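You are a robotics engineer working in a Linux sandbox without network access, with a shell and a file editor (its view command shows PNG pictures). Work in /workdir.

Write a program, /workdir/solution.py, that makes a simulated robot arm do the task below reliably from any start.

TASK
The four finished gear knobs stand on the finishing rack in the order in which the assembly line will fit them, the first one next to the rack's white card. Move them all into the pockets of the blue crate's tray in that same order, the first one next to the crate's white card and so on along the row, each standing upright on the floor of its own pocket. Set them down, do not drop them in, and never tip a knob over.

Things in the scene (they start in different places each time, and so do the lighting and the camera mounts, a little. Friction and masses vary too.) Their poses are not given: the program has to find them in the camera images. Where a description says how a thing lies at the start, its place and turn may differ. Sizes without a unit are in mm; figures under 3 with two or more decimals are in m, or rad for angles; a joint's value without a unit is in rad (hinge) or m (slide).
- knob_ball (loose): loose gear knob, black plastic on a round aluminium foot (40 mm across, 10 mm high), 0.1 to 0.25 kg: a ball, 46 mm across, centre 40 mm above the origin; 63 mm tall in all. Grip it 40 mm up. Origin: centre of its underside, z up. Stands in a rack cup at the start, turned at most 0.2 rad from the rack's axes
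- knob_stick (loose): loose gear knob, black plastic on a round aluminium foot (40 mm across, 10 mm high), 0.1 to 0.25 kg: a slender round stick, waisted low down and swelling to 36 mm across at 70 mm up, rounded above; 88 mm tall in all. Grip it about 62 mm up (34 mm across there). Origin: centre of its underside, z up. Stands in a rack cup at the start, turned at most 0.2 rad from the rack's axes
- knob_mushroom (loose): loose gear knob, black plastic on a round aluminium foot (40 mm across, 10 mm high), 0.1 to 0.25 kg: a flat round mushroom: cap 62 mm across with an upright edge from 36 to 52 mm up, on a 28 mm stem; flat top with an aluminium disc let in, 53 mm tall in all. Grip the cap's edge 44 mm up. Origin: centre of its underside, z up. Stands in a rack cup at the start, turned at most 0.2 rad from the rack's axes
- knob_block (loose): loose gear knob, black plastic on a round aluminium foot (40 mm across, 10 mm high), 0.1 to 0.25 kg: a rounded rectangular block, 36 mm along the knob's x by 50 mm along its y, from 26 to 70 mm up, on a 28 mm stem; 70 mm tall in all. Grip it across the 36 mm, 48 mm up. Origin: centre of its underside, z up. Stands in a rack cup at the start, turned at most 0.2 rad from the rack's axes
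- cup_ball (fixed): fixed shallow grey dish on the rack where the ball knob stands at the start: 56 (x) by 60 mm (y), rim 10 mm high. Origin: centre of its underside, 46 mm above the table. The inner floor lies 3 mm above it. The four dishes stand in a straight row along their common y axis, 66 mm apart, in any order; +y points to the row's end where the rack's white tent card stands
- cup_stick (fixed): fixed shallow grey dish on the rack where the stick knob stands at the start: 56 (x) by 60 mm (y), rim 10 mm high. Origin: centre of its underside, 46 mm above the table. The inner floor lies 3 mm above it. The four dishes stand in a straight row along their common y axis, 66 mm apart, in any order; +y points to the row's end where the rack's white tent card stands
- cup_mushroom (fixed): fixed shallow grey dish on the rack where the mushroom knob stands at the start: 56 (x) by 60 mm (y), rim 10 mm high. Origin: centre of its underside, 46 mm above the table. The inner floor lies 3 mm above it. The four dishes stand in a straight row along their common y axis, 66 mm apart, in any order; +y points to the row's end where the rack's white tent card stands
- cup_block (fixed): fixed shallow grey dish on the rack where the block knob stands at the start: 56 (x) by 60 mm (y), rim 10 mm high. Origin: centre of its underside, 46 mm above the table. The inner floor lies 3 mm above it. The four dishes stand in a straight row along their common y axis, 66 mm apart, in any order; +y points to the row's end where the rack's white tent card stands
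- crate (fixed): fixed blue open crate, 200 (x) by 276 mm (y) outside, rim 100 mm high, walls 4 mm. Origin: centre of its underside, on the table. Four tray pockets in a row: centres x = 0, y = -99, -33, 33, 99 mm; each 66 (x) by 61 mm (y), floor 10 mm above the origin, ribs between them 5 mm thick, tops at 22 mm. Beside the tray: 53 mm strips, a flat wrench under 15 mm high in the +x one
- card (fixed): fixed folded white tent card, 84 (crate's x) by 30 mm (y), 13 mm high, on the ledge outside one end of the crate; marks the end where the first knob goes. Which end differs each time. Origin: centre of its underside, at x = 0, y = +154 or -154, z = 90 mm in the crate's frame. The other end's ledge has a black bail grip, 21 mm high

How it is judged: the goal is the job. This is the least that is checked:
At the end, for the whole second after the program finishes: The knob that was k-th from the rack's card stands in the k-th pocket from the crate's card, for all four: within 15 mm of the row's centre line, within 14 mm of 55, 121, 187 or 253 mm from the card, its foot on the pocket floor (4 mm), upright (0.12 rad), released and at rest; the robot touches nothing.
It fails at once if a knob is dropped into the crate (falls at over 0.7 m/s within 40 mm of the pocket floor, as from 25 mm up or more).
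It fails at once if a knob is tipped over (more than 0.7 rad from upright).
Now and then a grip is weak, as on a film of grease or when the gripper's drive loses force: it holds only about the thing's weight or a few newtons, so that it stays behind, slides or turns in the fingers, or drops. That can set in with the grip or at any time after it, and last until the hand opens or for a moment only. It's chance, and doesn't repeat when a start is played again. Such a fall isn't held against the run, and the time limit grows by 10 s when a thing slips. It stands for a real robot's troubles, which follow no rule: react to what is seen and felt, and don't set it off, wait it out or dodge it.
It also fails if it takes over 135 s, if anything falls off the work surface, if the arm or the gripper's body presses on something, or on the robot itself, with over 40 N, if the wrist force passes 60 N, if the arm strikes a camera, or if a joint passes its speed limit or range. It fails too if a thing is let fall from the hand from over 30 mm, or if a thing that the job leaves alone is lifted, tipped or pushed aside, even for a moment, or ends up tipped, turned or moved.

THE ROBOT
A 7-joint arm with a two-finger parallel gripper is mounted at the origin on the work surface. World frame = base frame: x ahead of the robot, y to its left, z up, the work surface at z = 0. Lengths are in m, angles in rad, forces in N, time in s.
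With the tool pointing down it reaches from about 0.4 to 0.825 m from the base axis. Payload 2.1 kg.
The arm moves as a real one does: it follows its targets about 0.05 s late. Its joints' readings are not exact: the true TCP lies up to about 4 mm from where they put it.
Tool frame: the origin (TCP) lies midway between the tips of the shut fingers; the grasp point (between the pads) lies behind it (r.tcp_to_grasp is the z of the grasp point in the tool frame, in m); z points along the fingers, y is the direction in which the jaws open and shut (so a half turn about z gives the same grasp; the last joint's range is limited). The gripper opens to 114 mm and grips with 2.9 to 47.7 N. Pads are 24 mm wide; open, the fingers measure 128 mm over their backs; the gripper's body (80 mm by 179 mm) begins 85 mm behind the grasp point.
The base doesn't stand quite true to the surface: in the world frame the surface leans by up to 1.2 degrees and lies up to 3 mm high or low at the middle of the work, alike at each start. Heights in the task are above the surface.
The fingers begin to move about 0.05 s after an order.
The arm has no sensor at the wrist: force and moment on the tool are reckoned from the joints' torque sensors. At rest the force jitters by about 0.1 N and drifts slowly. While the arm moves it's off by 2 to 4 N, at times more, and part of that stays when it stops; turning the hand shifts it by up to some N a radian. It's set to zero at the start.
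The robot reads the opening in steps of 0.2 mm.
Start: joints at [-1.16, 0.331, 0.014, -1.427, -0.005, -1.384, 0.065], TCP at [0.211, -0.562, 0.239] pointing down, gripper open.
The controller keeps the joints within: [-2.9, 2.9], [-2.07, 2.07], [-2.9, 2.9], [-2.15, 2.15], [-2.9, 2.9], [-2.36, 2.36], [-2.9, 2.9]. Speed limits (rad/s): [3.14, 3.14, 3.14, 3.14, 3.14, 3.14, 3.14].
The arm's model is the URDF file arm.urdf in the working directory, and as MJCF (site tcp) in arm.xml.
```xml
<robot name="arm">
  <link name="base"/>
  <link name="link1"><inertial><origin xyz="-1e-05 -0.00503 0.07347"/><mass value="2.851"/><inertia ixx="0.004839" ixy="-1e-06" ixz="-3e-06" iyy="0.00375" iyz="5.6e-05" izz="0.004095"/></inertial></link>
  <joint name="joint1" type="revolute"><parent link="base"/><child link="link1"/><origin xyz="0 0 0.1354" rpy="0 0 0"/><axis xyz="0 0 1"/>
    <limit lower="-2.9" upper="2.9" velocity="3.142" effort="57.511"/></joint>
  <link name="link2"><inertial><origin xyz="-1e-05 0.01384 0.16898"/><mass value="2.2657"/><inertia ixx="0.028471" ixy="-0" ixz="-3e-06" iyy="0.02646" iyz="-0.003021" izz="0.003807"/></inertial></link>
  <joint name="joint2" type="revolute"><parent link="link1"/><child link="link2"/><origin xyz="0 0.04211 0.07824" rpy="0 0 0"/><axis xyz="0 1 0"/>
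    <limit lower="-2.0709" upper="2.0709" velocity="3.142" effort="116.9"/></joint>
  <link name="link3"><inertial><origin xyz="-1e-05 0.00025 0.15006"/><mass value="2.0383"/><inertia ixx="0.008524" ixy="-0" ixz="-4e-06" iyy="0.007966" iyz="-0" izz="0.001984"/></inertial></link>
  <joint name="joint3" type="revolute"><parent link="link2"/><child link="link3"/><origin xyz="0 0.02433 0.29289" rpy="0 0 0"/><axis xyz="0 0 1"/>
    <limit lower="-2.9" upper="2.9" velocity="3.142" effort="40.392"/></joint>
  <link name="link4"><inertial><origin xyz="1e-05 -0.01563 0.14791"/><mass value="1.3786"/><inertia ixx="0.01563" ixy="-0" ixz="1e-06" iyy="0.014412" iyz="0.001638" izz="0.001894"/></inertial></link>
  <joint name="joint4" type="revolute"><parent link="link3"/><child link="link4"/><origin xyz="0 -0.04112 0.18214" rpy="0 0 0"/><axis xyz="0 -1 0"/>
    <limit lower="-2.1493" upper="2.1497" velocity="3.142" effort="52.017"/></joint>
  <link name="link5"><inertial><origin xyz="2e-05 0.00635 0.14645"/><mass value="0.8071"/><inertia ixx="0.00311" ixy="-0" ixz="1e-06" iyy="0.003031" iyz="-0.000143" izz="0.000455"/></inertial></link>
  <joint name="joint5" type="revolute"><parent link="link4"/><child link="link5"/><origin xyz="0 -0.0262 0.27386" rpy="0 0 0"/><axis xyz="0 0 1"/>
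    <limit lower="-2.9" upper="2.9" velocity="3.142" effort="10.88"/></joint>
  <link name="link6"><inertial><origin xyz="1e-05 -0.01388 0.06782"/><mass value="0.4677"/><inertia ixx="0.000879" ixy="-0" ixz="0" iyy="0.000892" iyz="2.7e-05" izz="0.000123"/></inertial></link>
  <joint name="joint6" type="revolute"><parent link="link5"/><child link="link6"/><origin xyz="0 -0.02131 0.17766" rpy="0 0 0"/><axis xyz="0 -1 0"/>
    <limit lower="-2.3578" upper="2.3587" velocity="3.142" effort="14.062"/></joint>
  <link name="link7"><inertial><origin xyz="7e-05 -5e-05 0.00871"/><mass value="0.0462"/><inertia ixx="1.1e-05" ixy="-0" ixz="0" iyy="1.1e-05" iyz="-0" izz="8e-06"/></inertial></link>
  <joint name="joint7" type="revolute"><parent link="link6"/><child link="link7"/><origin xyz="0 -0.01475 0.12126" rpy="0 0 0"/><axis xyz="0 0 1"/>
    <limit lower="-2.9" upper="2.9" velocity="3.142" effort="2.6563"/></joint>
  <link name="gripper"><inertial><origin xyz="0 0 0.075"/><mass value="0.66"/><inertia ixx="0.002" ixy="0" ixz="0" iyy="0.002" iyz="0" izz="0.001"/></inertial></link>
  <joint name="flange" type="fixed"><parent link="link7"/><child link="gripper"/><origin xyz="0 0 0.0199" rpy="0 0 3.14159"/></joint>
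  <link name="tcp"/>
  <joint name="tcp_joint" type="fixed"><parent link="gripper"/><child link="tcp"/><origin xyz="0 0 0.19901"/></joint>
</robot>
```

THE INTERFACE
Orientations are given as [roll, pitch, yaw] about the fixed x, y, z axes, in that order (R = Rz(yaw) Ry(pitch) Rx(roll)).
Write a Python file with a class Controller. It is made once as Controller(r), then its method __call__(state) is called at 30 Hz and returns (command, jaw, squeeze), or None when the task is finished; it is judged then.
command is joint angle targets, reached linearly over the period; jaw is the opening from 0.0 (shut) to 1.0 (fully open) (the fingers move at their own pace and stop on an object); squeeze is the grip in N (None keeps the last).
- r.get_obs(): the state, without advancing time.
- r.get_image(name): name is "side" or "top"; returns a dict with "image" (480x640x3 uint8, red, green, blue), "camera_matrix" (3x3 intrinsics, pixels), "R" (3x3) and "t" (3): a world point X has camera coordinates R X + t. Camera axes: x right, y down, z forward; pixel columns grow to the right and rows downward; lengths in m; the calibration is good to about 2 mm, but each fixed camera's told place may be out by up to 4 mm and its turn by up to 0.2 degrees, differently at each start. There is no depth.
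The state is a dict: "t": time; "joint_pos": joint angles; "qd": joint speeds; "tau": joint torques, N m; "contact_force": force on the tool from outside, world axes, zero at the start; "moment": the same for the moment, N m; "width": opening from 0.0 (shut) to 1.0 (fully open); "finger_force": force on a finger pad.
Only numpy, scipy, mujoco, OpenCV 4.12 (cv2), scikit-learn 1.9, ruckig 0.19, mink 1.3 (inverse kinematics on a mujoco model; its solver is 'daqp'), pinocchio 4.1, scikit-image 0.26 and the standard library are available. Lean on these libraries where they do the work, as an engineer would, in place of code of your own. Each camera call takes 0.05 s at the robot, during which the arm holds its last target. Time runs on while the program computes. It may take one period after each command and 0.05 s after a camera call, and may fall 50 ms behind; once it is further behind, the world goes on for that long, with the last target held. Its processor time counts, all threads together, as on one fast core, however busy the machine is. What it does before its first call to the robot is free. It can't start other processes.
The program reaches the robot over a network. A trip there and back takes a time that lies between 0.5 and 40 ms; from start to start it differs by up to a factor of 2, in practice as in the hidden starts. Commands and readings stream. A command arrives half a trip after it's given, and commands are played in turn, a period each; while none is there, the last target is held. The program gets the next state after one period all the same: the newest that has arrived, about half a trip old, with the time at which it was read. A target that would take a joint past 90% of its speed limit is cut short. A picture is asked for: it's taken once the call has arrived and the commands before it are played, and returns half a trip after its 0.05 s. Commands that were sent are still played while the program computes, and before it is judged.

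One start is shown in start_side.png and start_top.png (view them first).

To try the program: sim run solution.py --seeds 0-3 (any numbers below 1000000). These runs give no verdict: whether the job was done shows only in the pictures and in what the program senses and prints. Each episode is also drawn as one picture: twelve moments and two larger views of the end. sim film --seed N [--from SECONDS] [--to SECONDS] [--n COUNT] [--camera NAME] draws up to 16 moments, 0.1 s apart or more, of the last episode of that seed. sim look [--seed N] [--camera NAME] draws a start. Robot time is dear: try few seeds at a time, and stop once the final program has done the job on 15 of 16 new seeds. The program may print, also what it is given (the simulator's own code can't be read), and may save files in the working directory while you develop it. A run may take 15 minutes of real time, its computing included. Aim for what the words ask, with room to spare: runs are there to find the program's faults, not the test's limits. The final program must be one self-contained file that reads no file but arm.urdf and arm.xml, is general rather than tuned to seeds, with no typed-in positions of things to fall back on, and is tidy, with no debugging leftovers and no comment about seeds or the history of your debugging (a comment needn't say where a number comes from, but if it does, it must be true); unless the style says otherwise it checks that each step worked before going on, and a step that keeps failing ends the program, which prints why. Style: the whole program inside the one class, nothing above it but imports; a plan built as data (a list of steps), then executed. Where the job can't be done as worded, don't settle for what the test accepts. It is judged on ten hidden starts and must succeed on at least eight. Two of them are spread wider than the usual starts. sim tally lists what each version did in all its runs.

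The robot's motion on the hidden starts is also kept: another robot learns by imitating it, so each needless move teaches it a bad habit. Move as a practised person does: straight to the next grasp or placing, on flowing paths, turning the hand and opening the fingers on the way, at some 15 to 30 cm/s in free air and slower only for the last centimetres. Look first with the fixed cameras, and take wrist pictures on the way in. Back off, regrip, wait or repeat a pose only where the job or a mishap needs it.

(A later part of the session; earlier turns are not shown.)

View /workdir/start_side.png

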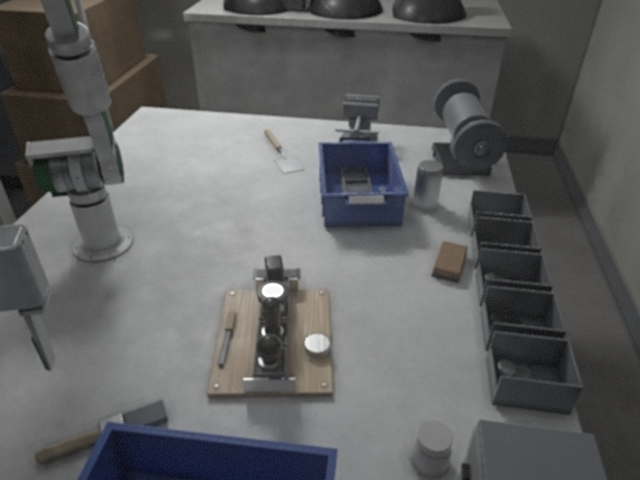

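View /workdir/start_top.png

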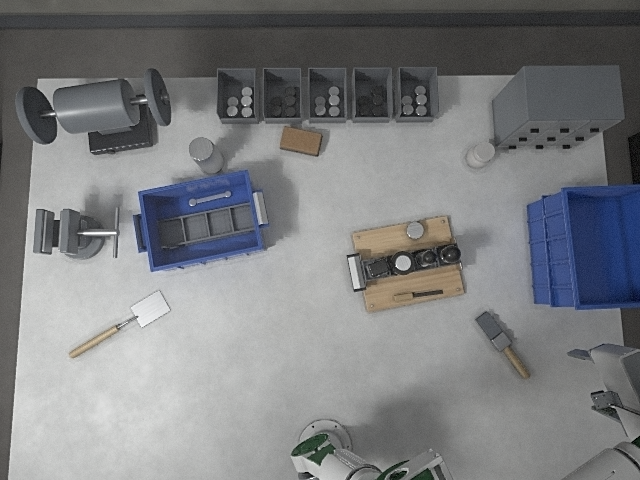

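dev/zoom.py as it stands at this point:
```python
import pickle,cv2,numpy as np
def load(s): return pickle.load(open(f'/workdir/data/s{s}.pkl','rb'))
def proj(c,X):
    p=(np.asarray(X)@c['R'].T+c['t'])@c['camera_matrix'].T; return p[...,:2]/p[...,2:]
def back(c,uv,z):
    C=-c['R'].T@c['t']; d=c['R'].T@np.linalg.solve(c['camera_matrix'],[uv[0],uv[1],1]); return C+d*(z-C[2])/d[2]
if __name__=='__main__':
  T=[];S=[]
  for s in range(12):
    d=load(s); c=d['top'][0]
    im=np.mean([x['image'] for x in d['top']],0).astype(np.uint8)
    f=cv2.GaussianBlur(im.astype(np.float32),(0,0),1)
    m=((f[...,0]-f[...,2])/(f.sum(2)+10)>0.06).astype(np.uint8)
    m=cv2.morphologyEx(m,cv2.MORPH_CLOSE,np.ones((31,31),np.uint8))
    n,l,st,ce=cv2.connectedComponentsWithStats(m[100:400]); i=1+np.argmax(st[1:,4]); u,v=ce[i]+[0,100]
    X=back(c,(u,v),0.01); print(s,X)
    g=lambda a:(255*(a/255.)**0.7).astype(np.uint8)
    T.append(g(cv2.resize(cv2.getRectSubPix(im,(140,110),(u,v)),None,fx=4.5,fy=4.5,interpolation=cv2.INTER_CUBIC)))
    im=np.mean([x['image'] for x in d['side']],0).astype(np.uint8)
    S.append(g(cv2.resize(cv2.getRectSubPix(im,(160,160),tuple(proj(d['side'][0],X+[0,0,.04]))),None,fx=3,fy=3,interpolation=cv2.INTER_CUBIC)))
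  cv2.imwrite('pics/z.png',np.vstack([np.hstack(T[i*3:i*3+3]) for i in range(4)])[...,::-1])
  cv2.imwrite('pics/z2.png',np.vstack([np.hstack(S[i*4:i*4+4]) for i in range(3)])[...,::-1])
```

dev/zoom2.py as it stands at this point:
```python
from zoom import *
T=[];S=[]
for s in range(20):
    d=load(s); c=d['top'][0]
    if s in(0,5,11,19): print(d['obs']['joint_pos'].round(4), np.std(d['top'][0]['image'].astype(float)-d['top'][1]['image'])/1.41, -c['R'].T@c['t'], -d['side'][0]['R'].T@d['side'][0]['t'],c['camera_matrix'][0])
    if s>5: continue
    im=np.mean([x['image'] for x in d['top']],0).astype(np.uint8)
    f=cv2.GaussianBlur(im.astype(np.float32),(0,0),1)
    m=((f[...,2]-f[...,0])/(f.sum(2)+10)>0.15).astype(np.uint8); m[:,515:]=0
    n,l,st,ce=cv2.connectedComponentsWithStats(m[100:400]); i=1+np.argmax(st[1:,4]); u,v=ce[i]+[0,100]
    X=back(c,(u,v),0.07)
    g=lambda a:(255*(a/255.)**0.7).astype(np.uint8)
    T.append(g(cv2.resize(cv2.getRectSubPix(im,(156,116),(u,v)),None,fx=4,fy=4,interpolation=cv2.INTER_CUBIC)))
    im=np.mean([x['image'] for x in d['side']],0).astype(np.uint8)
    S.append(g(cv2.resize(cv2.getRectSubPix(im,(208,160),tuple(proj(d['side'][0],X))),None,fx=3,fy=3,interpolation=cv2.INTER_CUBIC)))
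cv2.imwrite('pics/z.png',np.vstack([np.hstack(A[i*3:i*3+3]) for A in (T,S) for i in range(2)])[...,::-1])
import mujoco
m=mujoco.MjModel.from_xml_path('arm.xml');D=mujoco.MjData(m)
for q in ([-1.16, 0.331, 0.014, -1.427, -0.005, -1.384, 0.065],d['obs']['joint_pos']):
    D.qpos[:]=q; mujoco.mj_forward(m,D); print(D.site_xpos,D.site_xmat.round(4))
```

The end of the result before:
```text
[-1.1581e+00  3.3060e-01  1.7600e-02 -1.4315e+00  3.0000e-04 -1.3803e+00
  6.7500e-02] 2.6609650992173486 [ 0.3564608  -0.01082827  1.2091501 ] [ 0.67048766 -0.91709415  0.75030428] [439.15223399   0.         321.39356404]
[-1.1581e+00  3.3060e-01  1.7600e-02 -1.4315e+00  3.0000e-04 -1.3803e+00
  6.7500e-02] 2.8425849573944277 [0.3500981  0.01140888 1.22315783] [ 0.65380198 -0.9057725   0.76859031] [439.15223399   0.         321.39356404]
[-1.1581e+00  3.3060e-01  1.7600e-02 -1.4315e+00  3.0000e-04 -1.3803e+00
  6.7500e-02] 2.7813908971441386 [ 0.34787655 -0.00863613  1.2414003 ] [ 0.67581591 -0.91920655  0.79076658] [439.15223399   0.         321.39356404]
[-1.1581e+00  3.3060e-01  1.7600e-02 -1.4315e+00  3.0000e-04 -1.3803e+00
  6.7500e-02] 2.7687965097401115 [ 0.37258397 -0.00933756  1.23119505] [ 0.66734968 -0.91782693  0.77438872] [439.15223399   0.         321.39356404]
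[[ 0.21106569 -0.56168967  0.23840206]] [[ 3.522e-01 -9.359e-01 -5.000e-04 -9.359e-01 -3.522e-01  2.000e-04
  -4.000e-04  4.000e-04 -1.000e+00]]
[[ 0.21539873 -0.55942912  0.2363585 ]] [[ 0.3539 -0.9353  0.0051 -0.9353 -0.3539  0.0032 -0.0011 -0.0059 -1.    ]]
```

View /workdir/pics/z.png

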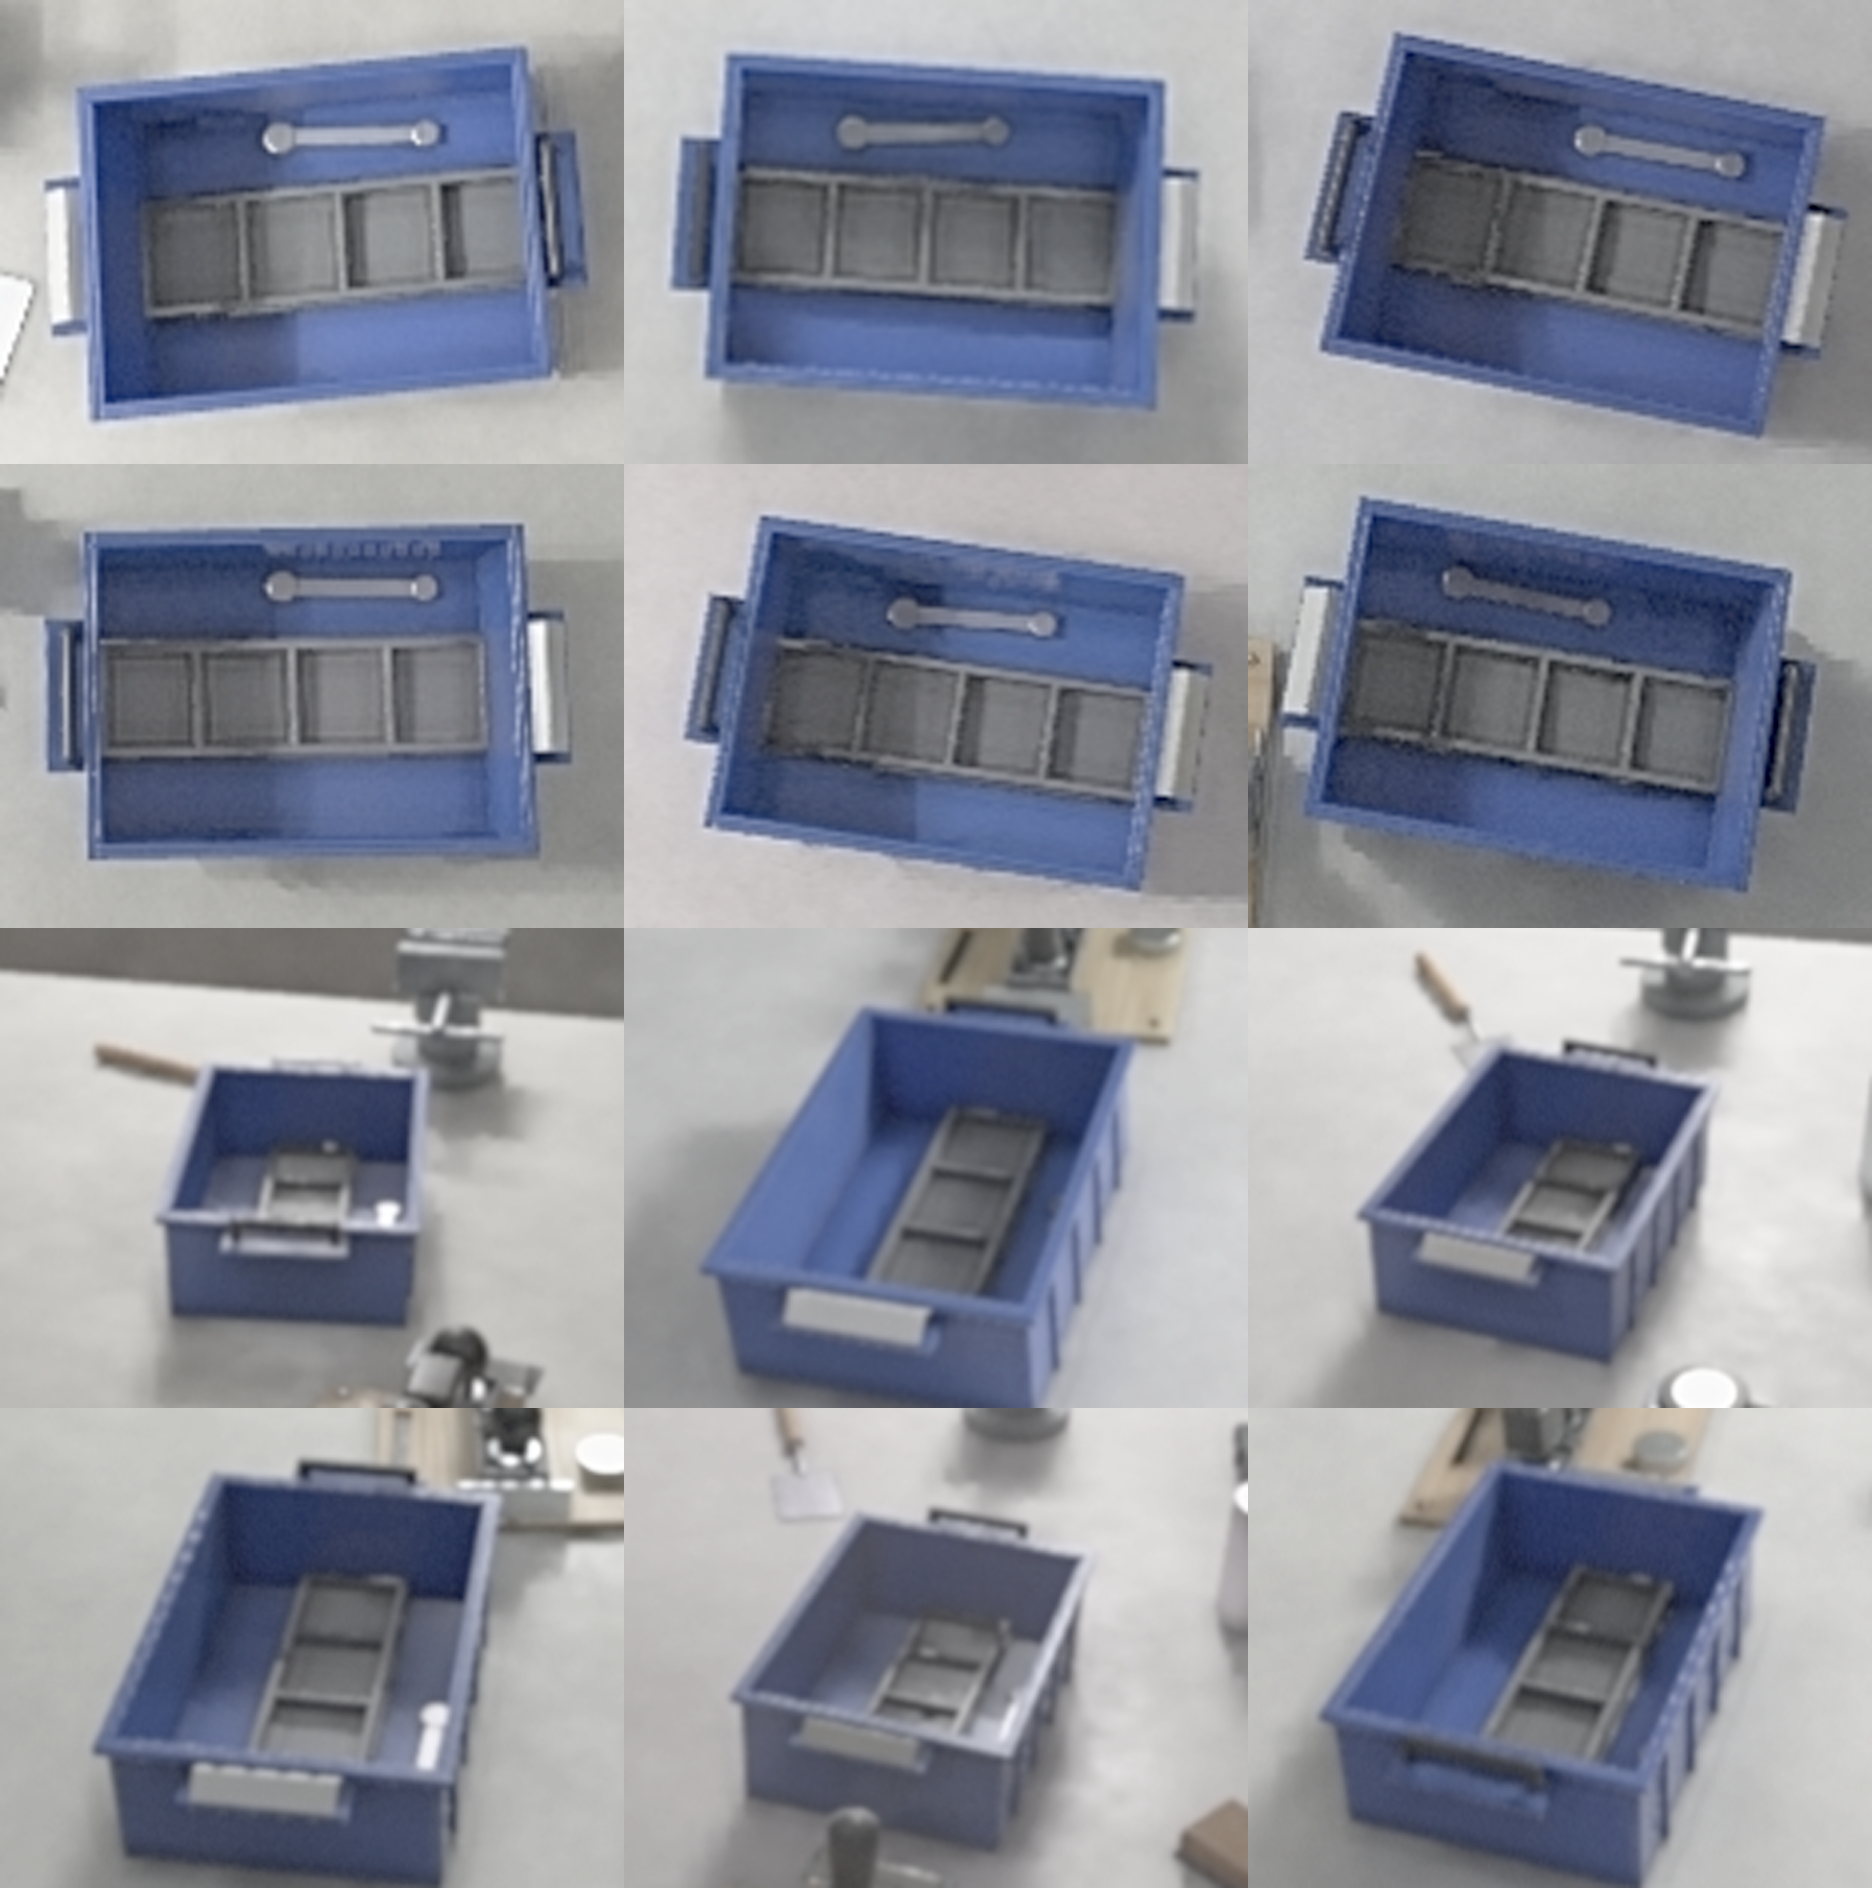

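```bash
cd /workdir; cat > dev/fit.py <<'E'
from zoom import *
from scipy.ndimage import map_coordinates
from scipy.optimize import least_squares
from scipy.spatial.transform import Rotation as Rot
import time
def place(p,X):
    c,s=np.cos(p[2]),np.sin(p[2]); return np.asarray(X)@np.array([[c,s,0],[-s,c,0],[0,0,1]])+[p[0],p[1],0]
def samp(f,uv): return map_coordinates(f,[uv[...,1],uv[...,0]],order=1,mode='nearest')
def view(d,n):
    c=dict(d[n][0]); im=np.mean([x['image'] for x in d[n][:2]],0).astype(np.float32)
    c['im']=im; c['warm']=im[...,0]-im[...,2]; c['grey']=im.mean(2); return c
def coarse(c,sign,hx,hy,z,strip,thr):
    st=.005; xs=np.arange(.1,1.0,st); ys=np.arange(-.7,.7,st)
    X=np.stack(np.broadcast_arrays(xs[:,None],ys[None],z),-1)
    f=cv2.GaussianBlur(c['warm']/(c['grey']+10),(0,0),1); f=f-np.median(f)
    m=np.clip(sign*samp(f,proj(c,X))/thr,0,1).astype(np.float32)
    g=np.arange(-42,43)*st; best=(-9,)
    for a in np.radians(np.arange(-90,90,4)):
        x=abs(g[:,None]*np.cos(a)+g[None]*np.sin(a)); y=abs(-g[:,None]*np.sin(a)+g[None]*np.cos(a))
        T=((x<hx)&(y<hy)&((x>strip)|(y>.13))).astype(np.float32); N=((x<hx+.025)&(y<hy+.025))-T
        r=cv2.matchTemplate(m,(T/T.sum()-N/N.sum()).astype(np.float32),cv2.TM_CCORR); _,v,_,l=cv2.minMaxLoc(r)
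        if v>best[0]: best=(v,np.array([xs[l[1]+42],ys[l[0]+42],a]))
    return best
# edges: signs (sx,sy) param form
def box_edges(c,p,hx,hy,z0,z1,skip):
    """unit-box coords of silhouette samples"""
    C=place([0,0,-p[2]],-c['R'].T@c['t']-[p[0],p[1],0]); out=[]
    for ax in (0,1):
        for s in(-1,1):
            vis=s*C[ax]>(hx,hy)[ax]
            for u in np.linspace(-.9,.9,19):
                if ax==1 and abs(u)*hx<skip: continue
                P=[s,u] if ax==0 else [u,s]; out.append(P+[0 if vis else 1,ax,s])
    return np.array(out)
def pts(U,hx,hy,z0,z1): return np.c_[U[:,0]*hx,U[:,1]*hy,z0+(z1-z0)*U[:,2]]
def measure(c,f,X,Tn,Nn,reach):
    uv=proj(c,X); t=proj(c,X+Tn*.01)-uv; t/=np.linalg.norm(t,axis=1)[:,None]; n=t[:,::-1]*[1,-1]
    n*=np.sign(((proj(c,X+Nn*.01)-uv)*n).sum(1))[:,None]
    s=np.arange(-reach,reach+.01,.25)
    pr=np.mean([samp(f,uv[:,None]+s[None,:,None]*n[:,None]+k*t[:,None]) for k in(-1,0,1)],0)
    from scipy.ndimage import gaussian_filter1d
    g=-gaussian_filter1d(pr,3,axis=1,order=1); i=g.argmax(1); ok=(i>0)&(i<len(s)-1)&(g.max(1)>.6)
    return uv+s[i][:,None]*n,n,ok
if __name__=='__main__':
  D=[load(s) for s in range(20)]; V=[[view(d,n) for n in('top','side')] for d in D]
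  P=[]
  for s,v in enumerate(V):
    t=time.time(); a=coarse(v[0],-1,.105,.143,.1,.035,.5); b=coarse(v[0],1,.11,.14,.012,.03,.2)
    print(s,round(a[0],2),a[1].round(3),round(b[0],2),b[1].round(3),round(time.time()-t,2)); P.append([a[1],b[1]])
  P=np.array(P); G=np.array([.105,.143,.11,.14,.012,0,0,0]); E=np.zeros((20,2,6))
  def cam(c,e,G):
    Rs=Rot.from_rotvec([G[5],G[6],0]).as_matrix(); o=np.array([.55,0,0]); ts=o+[0,0,G[7]]-Rs@o
    dR=Rot.from_rotvec(e[3:]).as_matrix()
    return dict(camera_matrix=c['camera_matrix'],R=dR@c['R']@Rs,t=dR@(c['R']@ts+c['t'])+e[:3])
  def dims(G,o): return (G[0],G[1],.095,.1) if o==0 else (G[2],G[3],0,G[4])
  for it,reach in enumerate((6,3,2.5,2.5)):
    M=[]
    for s in range(20):
      for k in range(2):
        c=cam(V[s][k],E[s,k],G)
        for o in range(2):
          U=box_edges(c,P[s,o],*dims(G,o),.06)
          if o==0 and k==1: U=U[U[:,2]==1]
          ax=U[:,3].astype(int); I=np.eye(3); r=[0,0,P[s,o,2]]
          uv,n,ok=measure(c,V[s][k]['warm']*(2*o-1),place(P[s,o],pts(U,*dims(G,o))),place(r,I[1-ax]),place(r,I[ax]*U[:,4:5]),reach)
          M.append((s,k,o,U[ok],uv[ok],n[ok]))
    def res(x,split=False):
      G=x[:8];P=x[8:128].reshape(20,2,3);E=x[128:].reshape(20,2,6); R=[]
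      for s,k,o,U,uv,n in M: R.append(((proj(cam(V[s][k],E[s,k],G),place(P[s,o],pts(U,*dims(G,o))))-uv)*n).sum(1))
      if split: return R
      return np.r_[np.concatenate(R)*.5,(E/[.002,.002,.002,.0015,.0015,.0015]).ravel()*.4]
    from scipy.sparse import lil_matrix
    x0=np.r_[G,P.ravel(),E.ravel()]; S=lil_matrix((len(res(x0)),len(x0))); i=0
    for s,k,o,U,_,_ in M:
      j=i+len(U); S[i:j,:8]=1; S[i:j,8+s*6+o*3:8+s*6+o*3+3]=1; S[i:j,128+s*12+k*6:128+s*12+k*6+6]=1; i=j
    for j in range(240): S[i+j,128+j]=1
    x=least_squares(res,x0,jac_sparsity=S,x_scale=.002,loss='soft_l1',f_scale=.4,max_nfev=25).x
    G=x[:8];P=x[8:128].reshape(20,2,3);E=x[128:].reshape(20,2,6)
    R=res(x,True); print(G.round(4),[np.median(abs(np.concatenate(R[i::4]))).round(2) for i in range(4)])
  print((E.mean(0)*1e3).round(1),(E.std(0)*1e3).round(1))
  for i in range(4):
    U=np.concatenate([m[3] for m in M[i::4]]); r=np.concatenate(R[i::4])
    print(M[i][1:3],[(a,s,z,int(w.sum()),np.median(r[w]).round(2).item()) for a in(0,1) for s in(-1,1) for z in(0,1) for w in [(U[:,3]==a)&(U[:,4]==s)&(U[:,2]==z)] if w.any()])
  pickle.dump((G,P,E,[[cam(V[s][k],E[s,k],G) for k in range(2)] for s in range(20)]),open('data/fit.pkl','wb'))
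E
time python3 dev/fit.py
```

```text
0 0.64 [0.465 0.285 0.105] 0.72 [ 0.625 -0.09  -0.175] 0.14
1 0.69 [ 0.44  -0.105 -0.105] 0.77 [ 0.46   0.29  -0.035] 0.14
2 0.73 [ 0.485  0.18  -0.175] 0.69 [ 0.63  -0.21  -0.175] 0.14
3 0.71 [ 0.45  -0.13   0.035] 0.75 [0.53  0.24  0.175] 0.13
4 0.64 [ 0.54   0.09  -0.175] 0.75 [ 0.535 -0.29  -0.175] 0.13
5 0.68 [ 0.5   -0.105 -0.175] 0.77 [ 0.46   0.22  -0.105] 0.12
6 0.59 [ 0.51  -0.25  -0.105] 0.73 [0.555 0.13  0.035] 0.13
7 0.63 [ 0.55  -0.185  0.105] 0.77 [ 0.51   0.195 -0.105] 0.13
8 0.61 [ 0.575  0.225 -0.035] 0.76 [ 0.61  -0.25   0.105] 0.11
9 0.65 [ 0.545 -0.26   0.175] 0.74 [0.49  0.255 0.105] 0.1
10 0.59 [0.605 0.16  0.035] 0.76 [ 0.395 -0.285 -0.175] 0.09
11 0.64 [ 0.54   0.21  -0.175] 0.75 [ 0.465 -0.25  -0.175] 0.09
12 0.68 [ 0.415 -0.25  -0.175] 0.74 [ 0.51   0.11  -0.105] 0.1
13 0.59 [ 0.63  -0.1   -0.175] 0.74 [ 0.54   0.255 -0.105] 0.1
14 0.65 [ 0.575 -0.19   0.105] 0.74 [0.56  0.195 0.105] 0.1
15 0.64 [ 0.43   0.22  -0.035] 0.68 [ 0.69  -0.105 -0.175] 0.1
16 0.65 [ 0.55  -0.11   0.175] 0.77 [ 0.45   0.25  -0.035] 0.1
17 0.6 [0.52  0.285 0.035] 0.72 [ 0.53  -0.105 -0.035] 0.1
18 0.64 [0.555 0.105 0.035] 0.73 [ 0.525 -0.235 -0.175] 0.11
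19 0.68 [ 0.425 -0.28  -0.105] 0.73 [0.51  0.075 0.175] 0.1
[ 0.1062  0.1441  0.1101  0.1347  0.0092  0.0062 -0.0196  0.001 ] [np.float64(0.1), np.float64(0.16), np.float64(0.15), np.float64(0.24)]
[ 0.1062  0.1441  0.1101  0.1346  0.009   0.0056 -0.0198  0.001 ] [np.float64(0.04), np.float64(0.2), np.float64(0.18), np.float64(0.23)]
[ 0.1061  0.144   0.1101  0.1345  0.009   0.0057 -0.0199  0.0012] [np.float64(0.02), np.float64(0.23), np.float64(0.21), np.float64(0.23)]
[ 0.1062  0.144   0.1101  0.1345  0.009   0.0057 -0.0198  0.0012] [np.float64(0.02), np.float64(0.23), np.float64(0.23), np.float64(0.24)]
[[ 1.1 -0.2 -0.5  0.3  0.9  0.5]
 [-0.1 -0.1  1.1  0.3 -0.7 -0.2]] [[1.5 0.7 1.1 0.6 1.  0.8]
 [0.7 1.2 1.2 1.4 1.2 0.5]]
(0, 0) [(0, -1, 0, 266, -0.01), (0, -1, 1, 114, -0.0), (0, 1, 1, 380, 0.01), (1, -1, 0, 56, 0.0), (1, -1, 1, 104, -0.0), (1, 1, 0, 48, -0.25), (1, 1, 1, 112, -0.02)]
(0, 1) [(0, -1, 0, 285, 0.01), (0, -1, 1, 95, 0.0), (0, 1, 1, 333, 0.01), (1, -1, 0, 72, -0.26), (1, -1, 1, 88, -0.24), (1, 1, 0, 48, -0.02), (1, 1, 1, 112, -0.01)]
(1, 0) [(0, -1, 1, 380, 0.0), (0, 1, 1, 152, 0.01), (1, 1, 1, 160, 0.25)]
(1, 1) [(0, -1, 1, 365, -0.01), (0, 1, 0, 241, 0.01), (0, 1, 1, 74, -0.01), (1, -1, 0, 124, 0.5), (1, 1, 1, 144, 0.06)]

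real	0m8.317s
user	0m8.301s
sys	0m0.377s
```

```bash
cd /workdir; python3 - <<'E'
s=open('dev/fit.py').read()
s=s.replace("return uv+s[i][:,None]*n,n,ok","""j=np.clip(i,1,len(s)-2); k=np.arange(len(j)); a,b,c_=g[k,j-1],g[k,j],g[k,j+1]
    return uv+(s[i]+.25*np.clip(.5*(a-c_)/(a-2*b+c_-1e-9),-1,1))[:,None]*n,n,ok""")
s=s.replace("""x=least_squares(res,x0,jac_sparsity=S,x_scale=.002,loss='soft_l1',f_scale=.4,max_nfev=25).x""","""from scipy.optimize._numdiff import approx_derivative
    x=x0.copy()
    for _ in range(4):
      r=res(x); J=approx_derivative(res,x,sparsity=S,abs_step=1e-6).toarray(); w=1/(1+(r/.3)**2); w[-240:]=1
      H=J.T@(J*w[:,None]); x=x-np.linalg.solve(H,J.T@(w*r))
    sd=np.sqrt(np.diag(np.linalg.inv(H)))[:8]*.4; print('sd',sd.round(4))""")
s=s.replace("(6,3,2.5,2.5)","(6,3,3,3)")
open('dev/fit.py','w').write(s)
E
python3 dev/fit.py | tail -16
cat > dev/slots.py <<'E'
from fit import *
G,P,E,C=pickle.load(open('data/fit.pkl','rb'))
rows=[]
for s in range(12):
    d=load(s); im=view(d,'top')['im']; c=C[s][0]
    xs=np.arange(.06,-.06,-.0004); ys=np.arange(.19,-.19,-.0004)
    X=place(P[s,1],np.stack(np.broadcast_arrays(xs[:,None],ys[None],.056),-1)); uv=proj(c,X).astype(np.float32)
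    o=cv2.remap(im,uv[...,0],uv[...,1],cv2.INTER_CUBIC); o=(255*np.clip(o/200,0,1)**.7).astype(np.uint8)
    for y in(-.099,-.033,.033,.099):
        cv2.rectangle(o,(int((.19-y-.03)/.0004),int(.032/.0004)),(int((.19-y+.03)/.0004),int(.088/.0004)),(255,0,0),1)
    rows.append(o)
cv2.imwrite('pics/z.png',np.vstack([np.hstack(rows[i*2:i*2+2]) for i in range(6)])[...,::-1])
E
python3 dev/slots.py
```

View /workdir/pics/z.png

```text
19 0.68 [ 0.425 -0.28  -0.105] 0.73 [0.51  0.075 0.175] 0.16
sd [0.0001 0.0002 0.0001 0.0002 0.0004 0.0007 0.0013 0.0009]
[ 0.1061  0.1441  0.1099  0.1346  0.0101  0.0063 -0.0206  0.0019] [np.float64(0.08), np.float64(0.13), np.float64(0.14), np.float64(0.24)]
sd [0.0001 0.0002 0.0001 0.0002 0.0004 0.0007 0.0013 0.0009]
[ 0.1061  0.144   0.1098  0.1344  0.0098  0.006  -0.0203  0.0021] [np.float64(0.08), np.float64(0.15), np.float64(0.14), np.float64(0.21)]
sd [0.0001 0.0002 0.0001 0.0002 0.0004 0.0007 0.0013 0.0009]
[ 0.106   0.144   0.1098  0.1343  0.0098  0.0058 -0.0204  0.0022] [np.float64(0.08), np.float64(0.15), np.float64(0.14), np.float64(0.21)]
sd [0.0001 0.0002 0.0001 0.0002 0.0004 0.0007 0.0013 0.0009]
[ 0.106   0.144   0.1098  0.1343  0.0098  0.0058 -0.0203  0.0022] [np.float64(0.08), np.float64(0.15), np.float64(0.14), np.float64(0.22)]
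[[ 0.6 -0.2 -0.6  0.2  0.5  0.4]
 [-0.1  0.1  0.9 -0.  -0.4 -0.2]] [[1.2 0.8 0.8 0.6 0.8 0.6]
 [0.8 1.1 1.  1.  0.8 0.4]]
(0, 0) [(0, -1, 0, 266, -0.05), (0, -1, 1, 114, -0.05), (0, 1, 1, 380, -0.02), (1, -1, 0, 56, -0.0), (1, -1, 1, 104, 0.02), (1, 1, 0, 48, -0.2), (1, 1, 1, 112, -0.08)]
(0, 1) [(0, -1, 0, 285, 0.07), (0, -1, 1, 95, 0.05), (0, 1, 1, 333, 0.03), (1, -1, 0, 72, -0.17), (1, -1, 1, 88, -0.3), (1, 1, 0, 48, -0.02), (1, 1, 1, 112, -0.11)]
(1, 0) [(0, -1, 1, 380, 0.04), (0, 1, 1, 152, 0.01), (1, 1, 1, 160, 0.24)]
(1, 1) [(0, -1, 1, 364, -0.09), (0, 1, 0, 242, 0.05), (0, 1, 1, 76, -0.11), (1, -1, 0, 124, 0.77), (1, 1, 1, 144, 0.13)]
```

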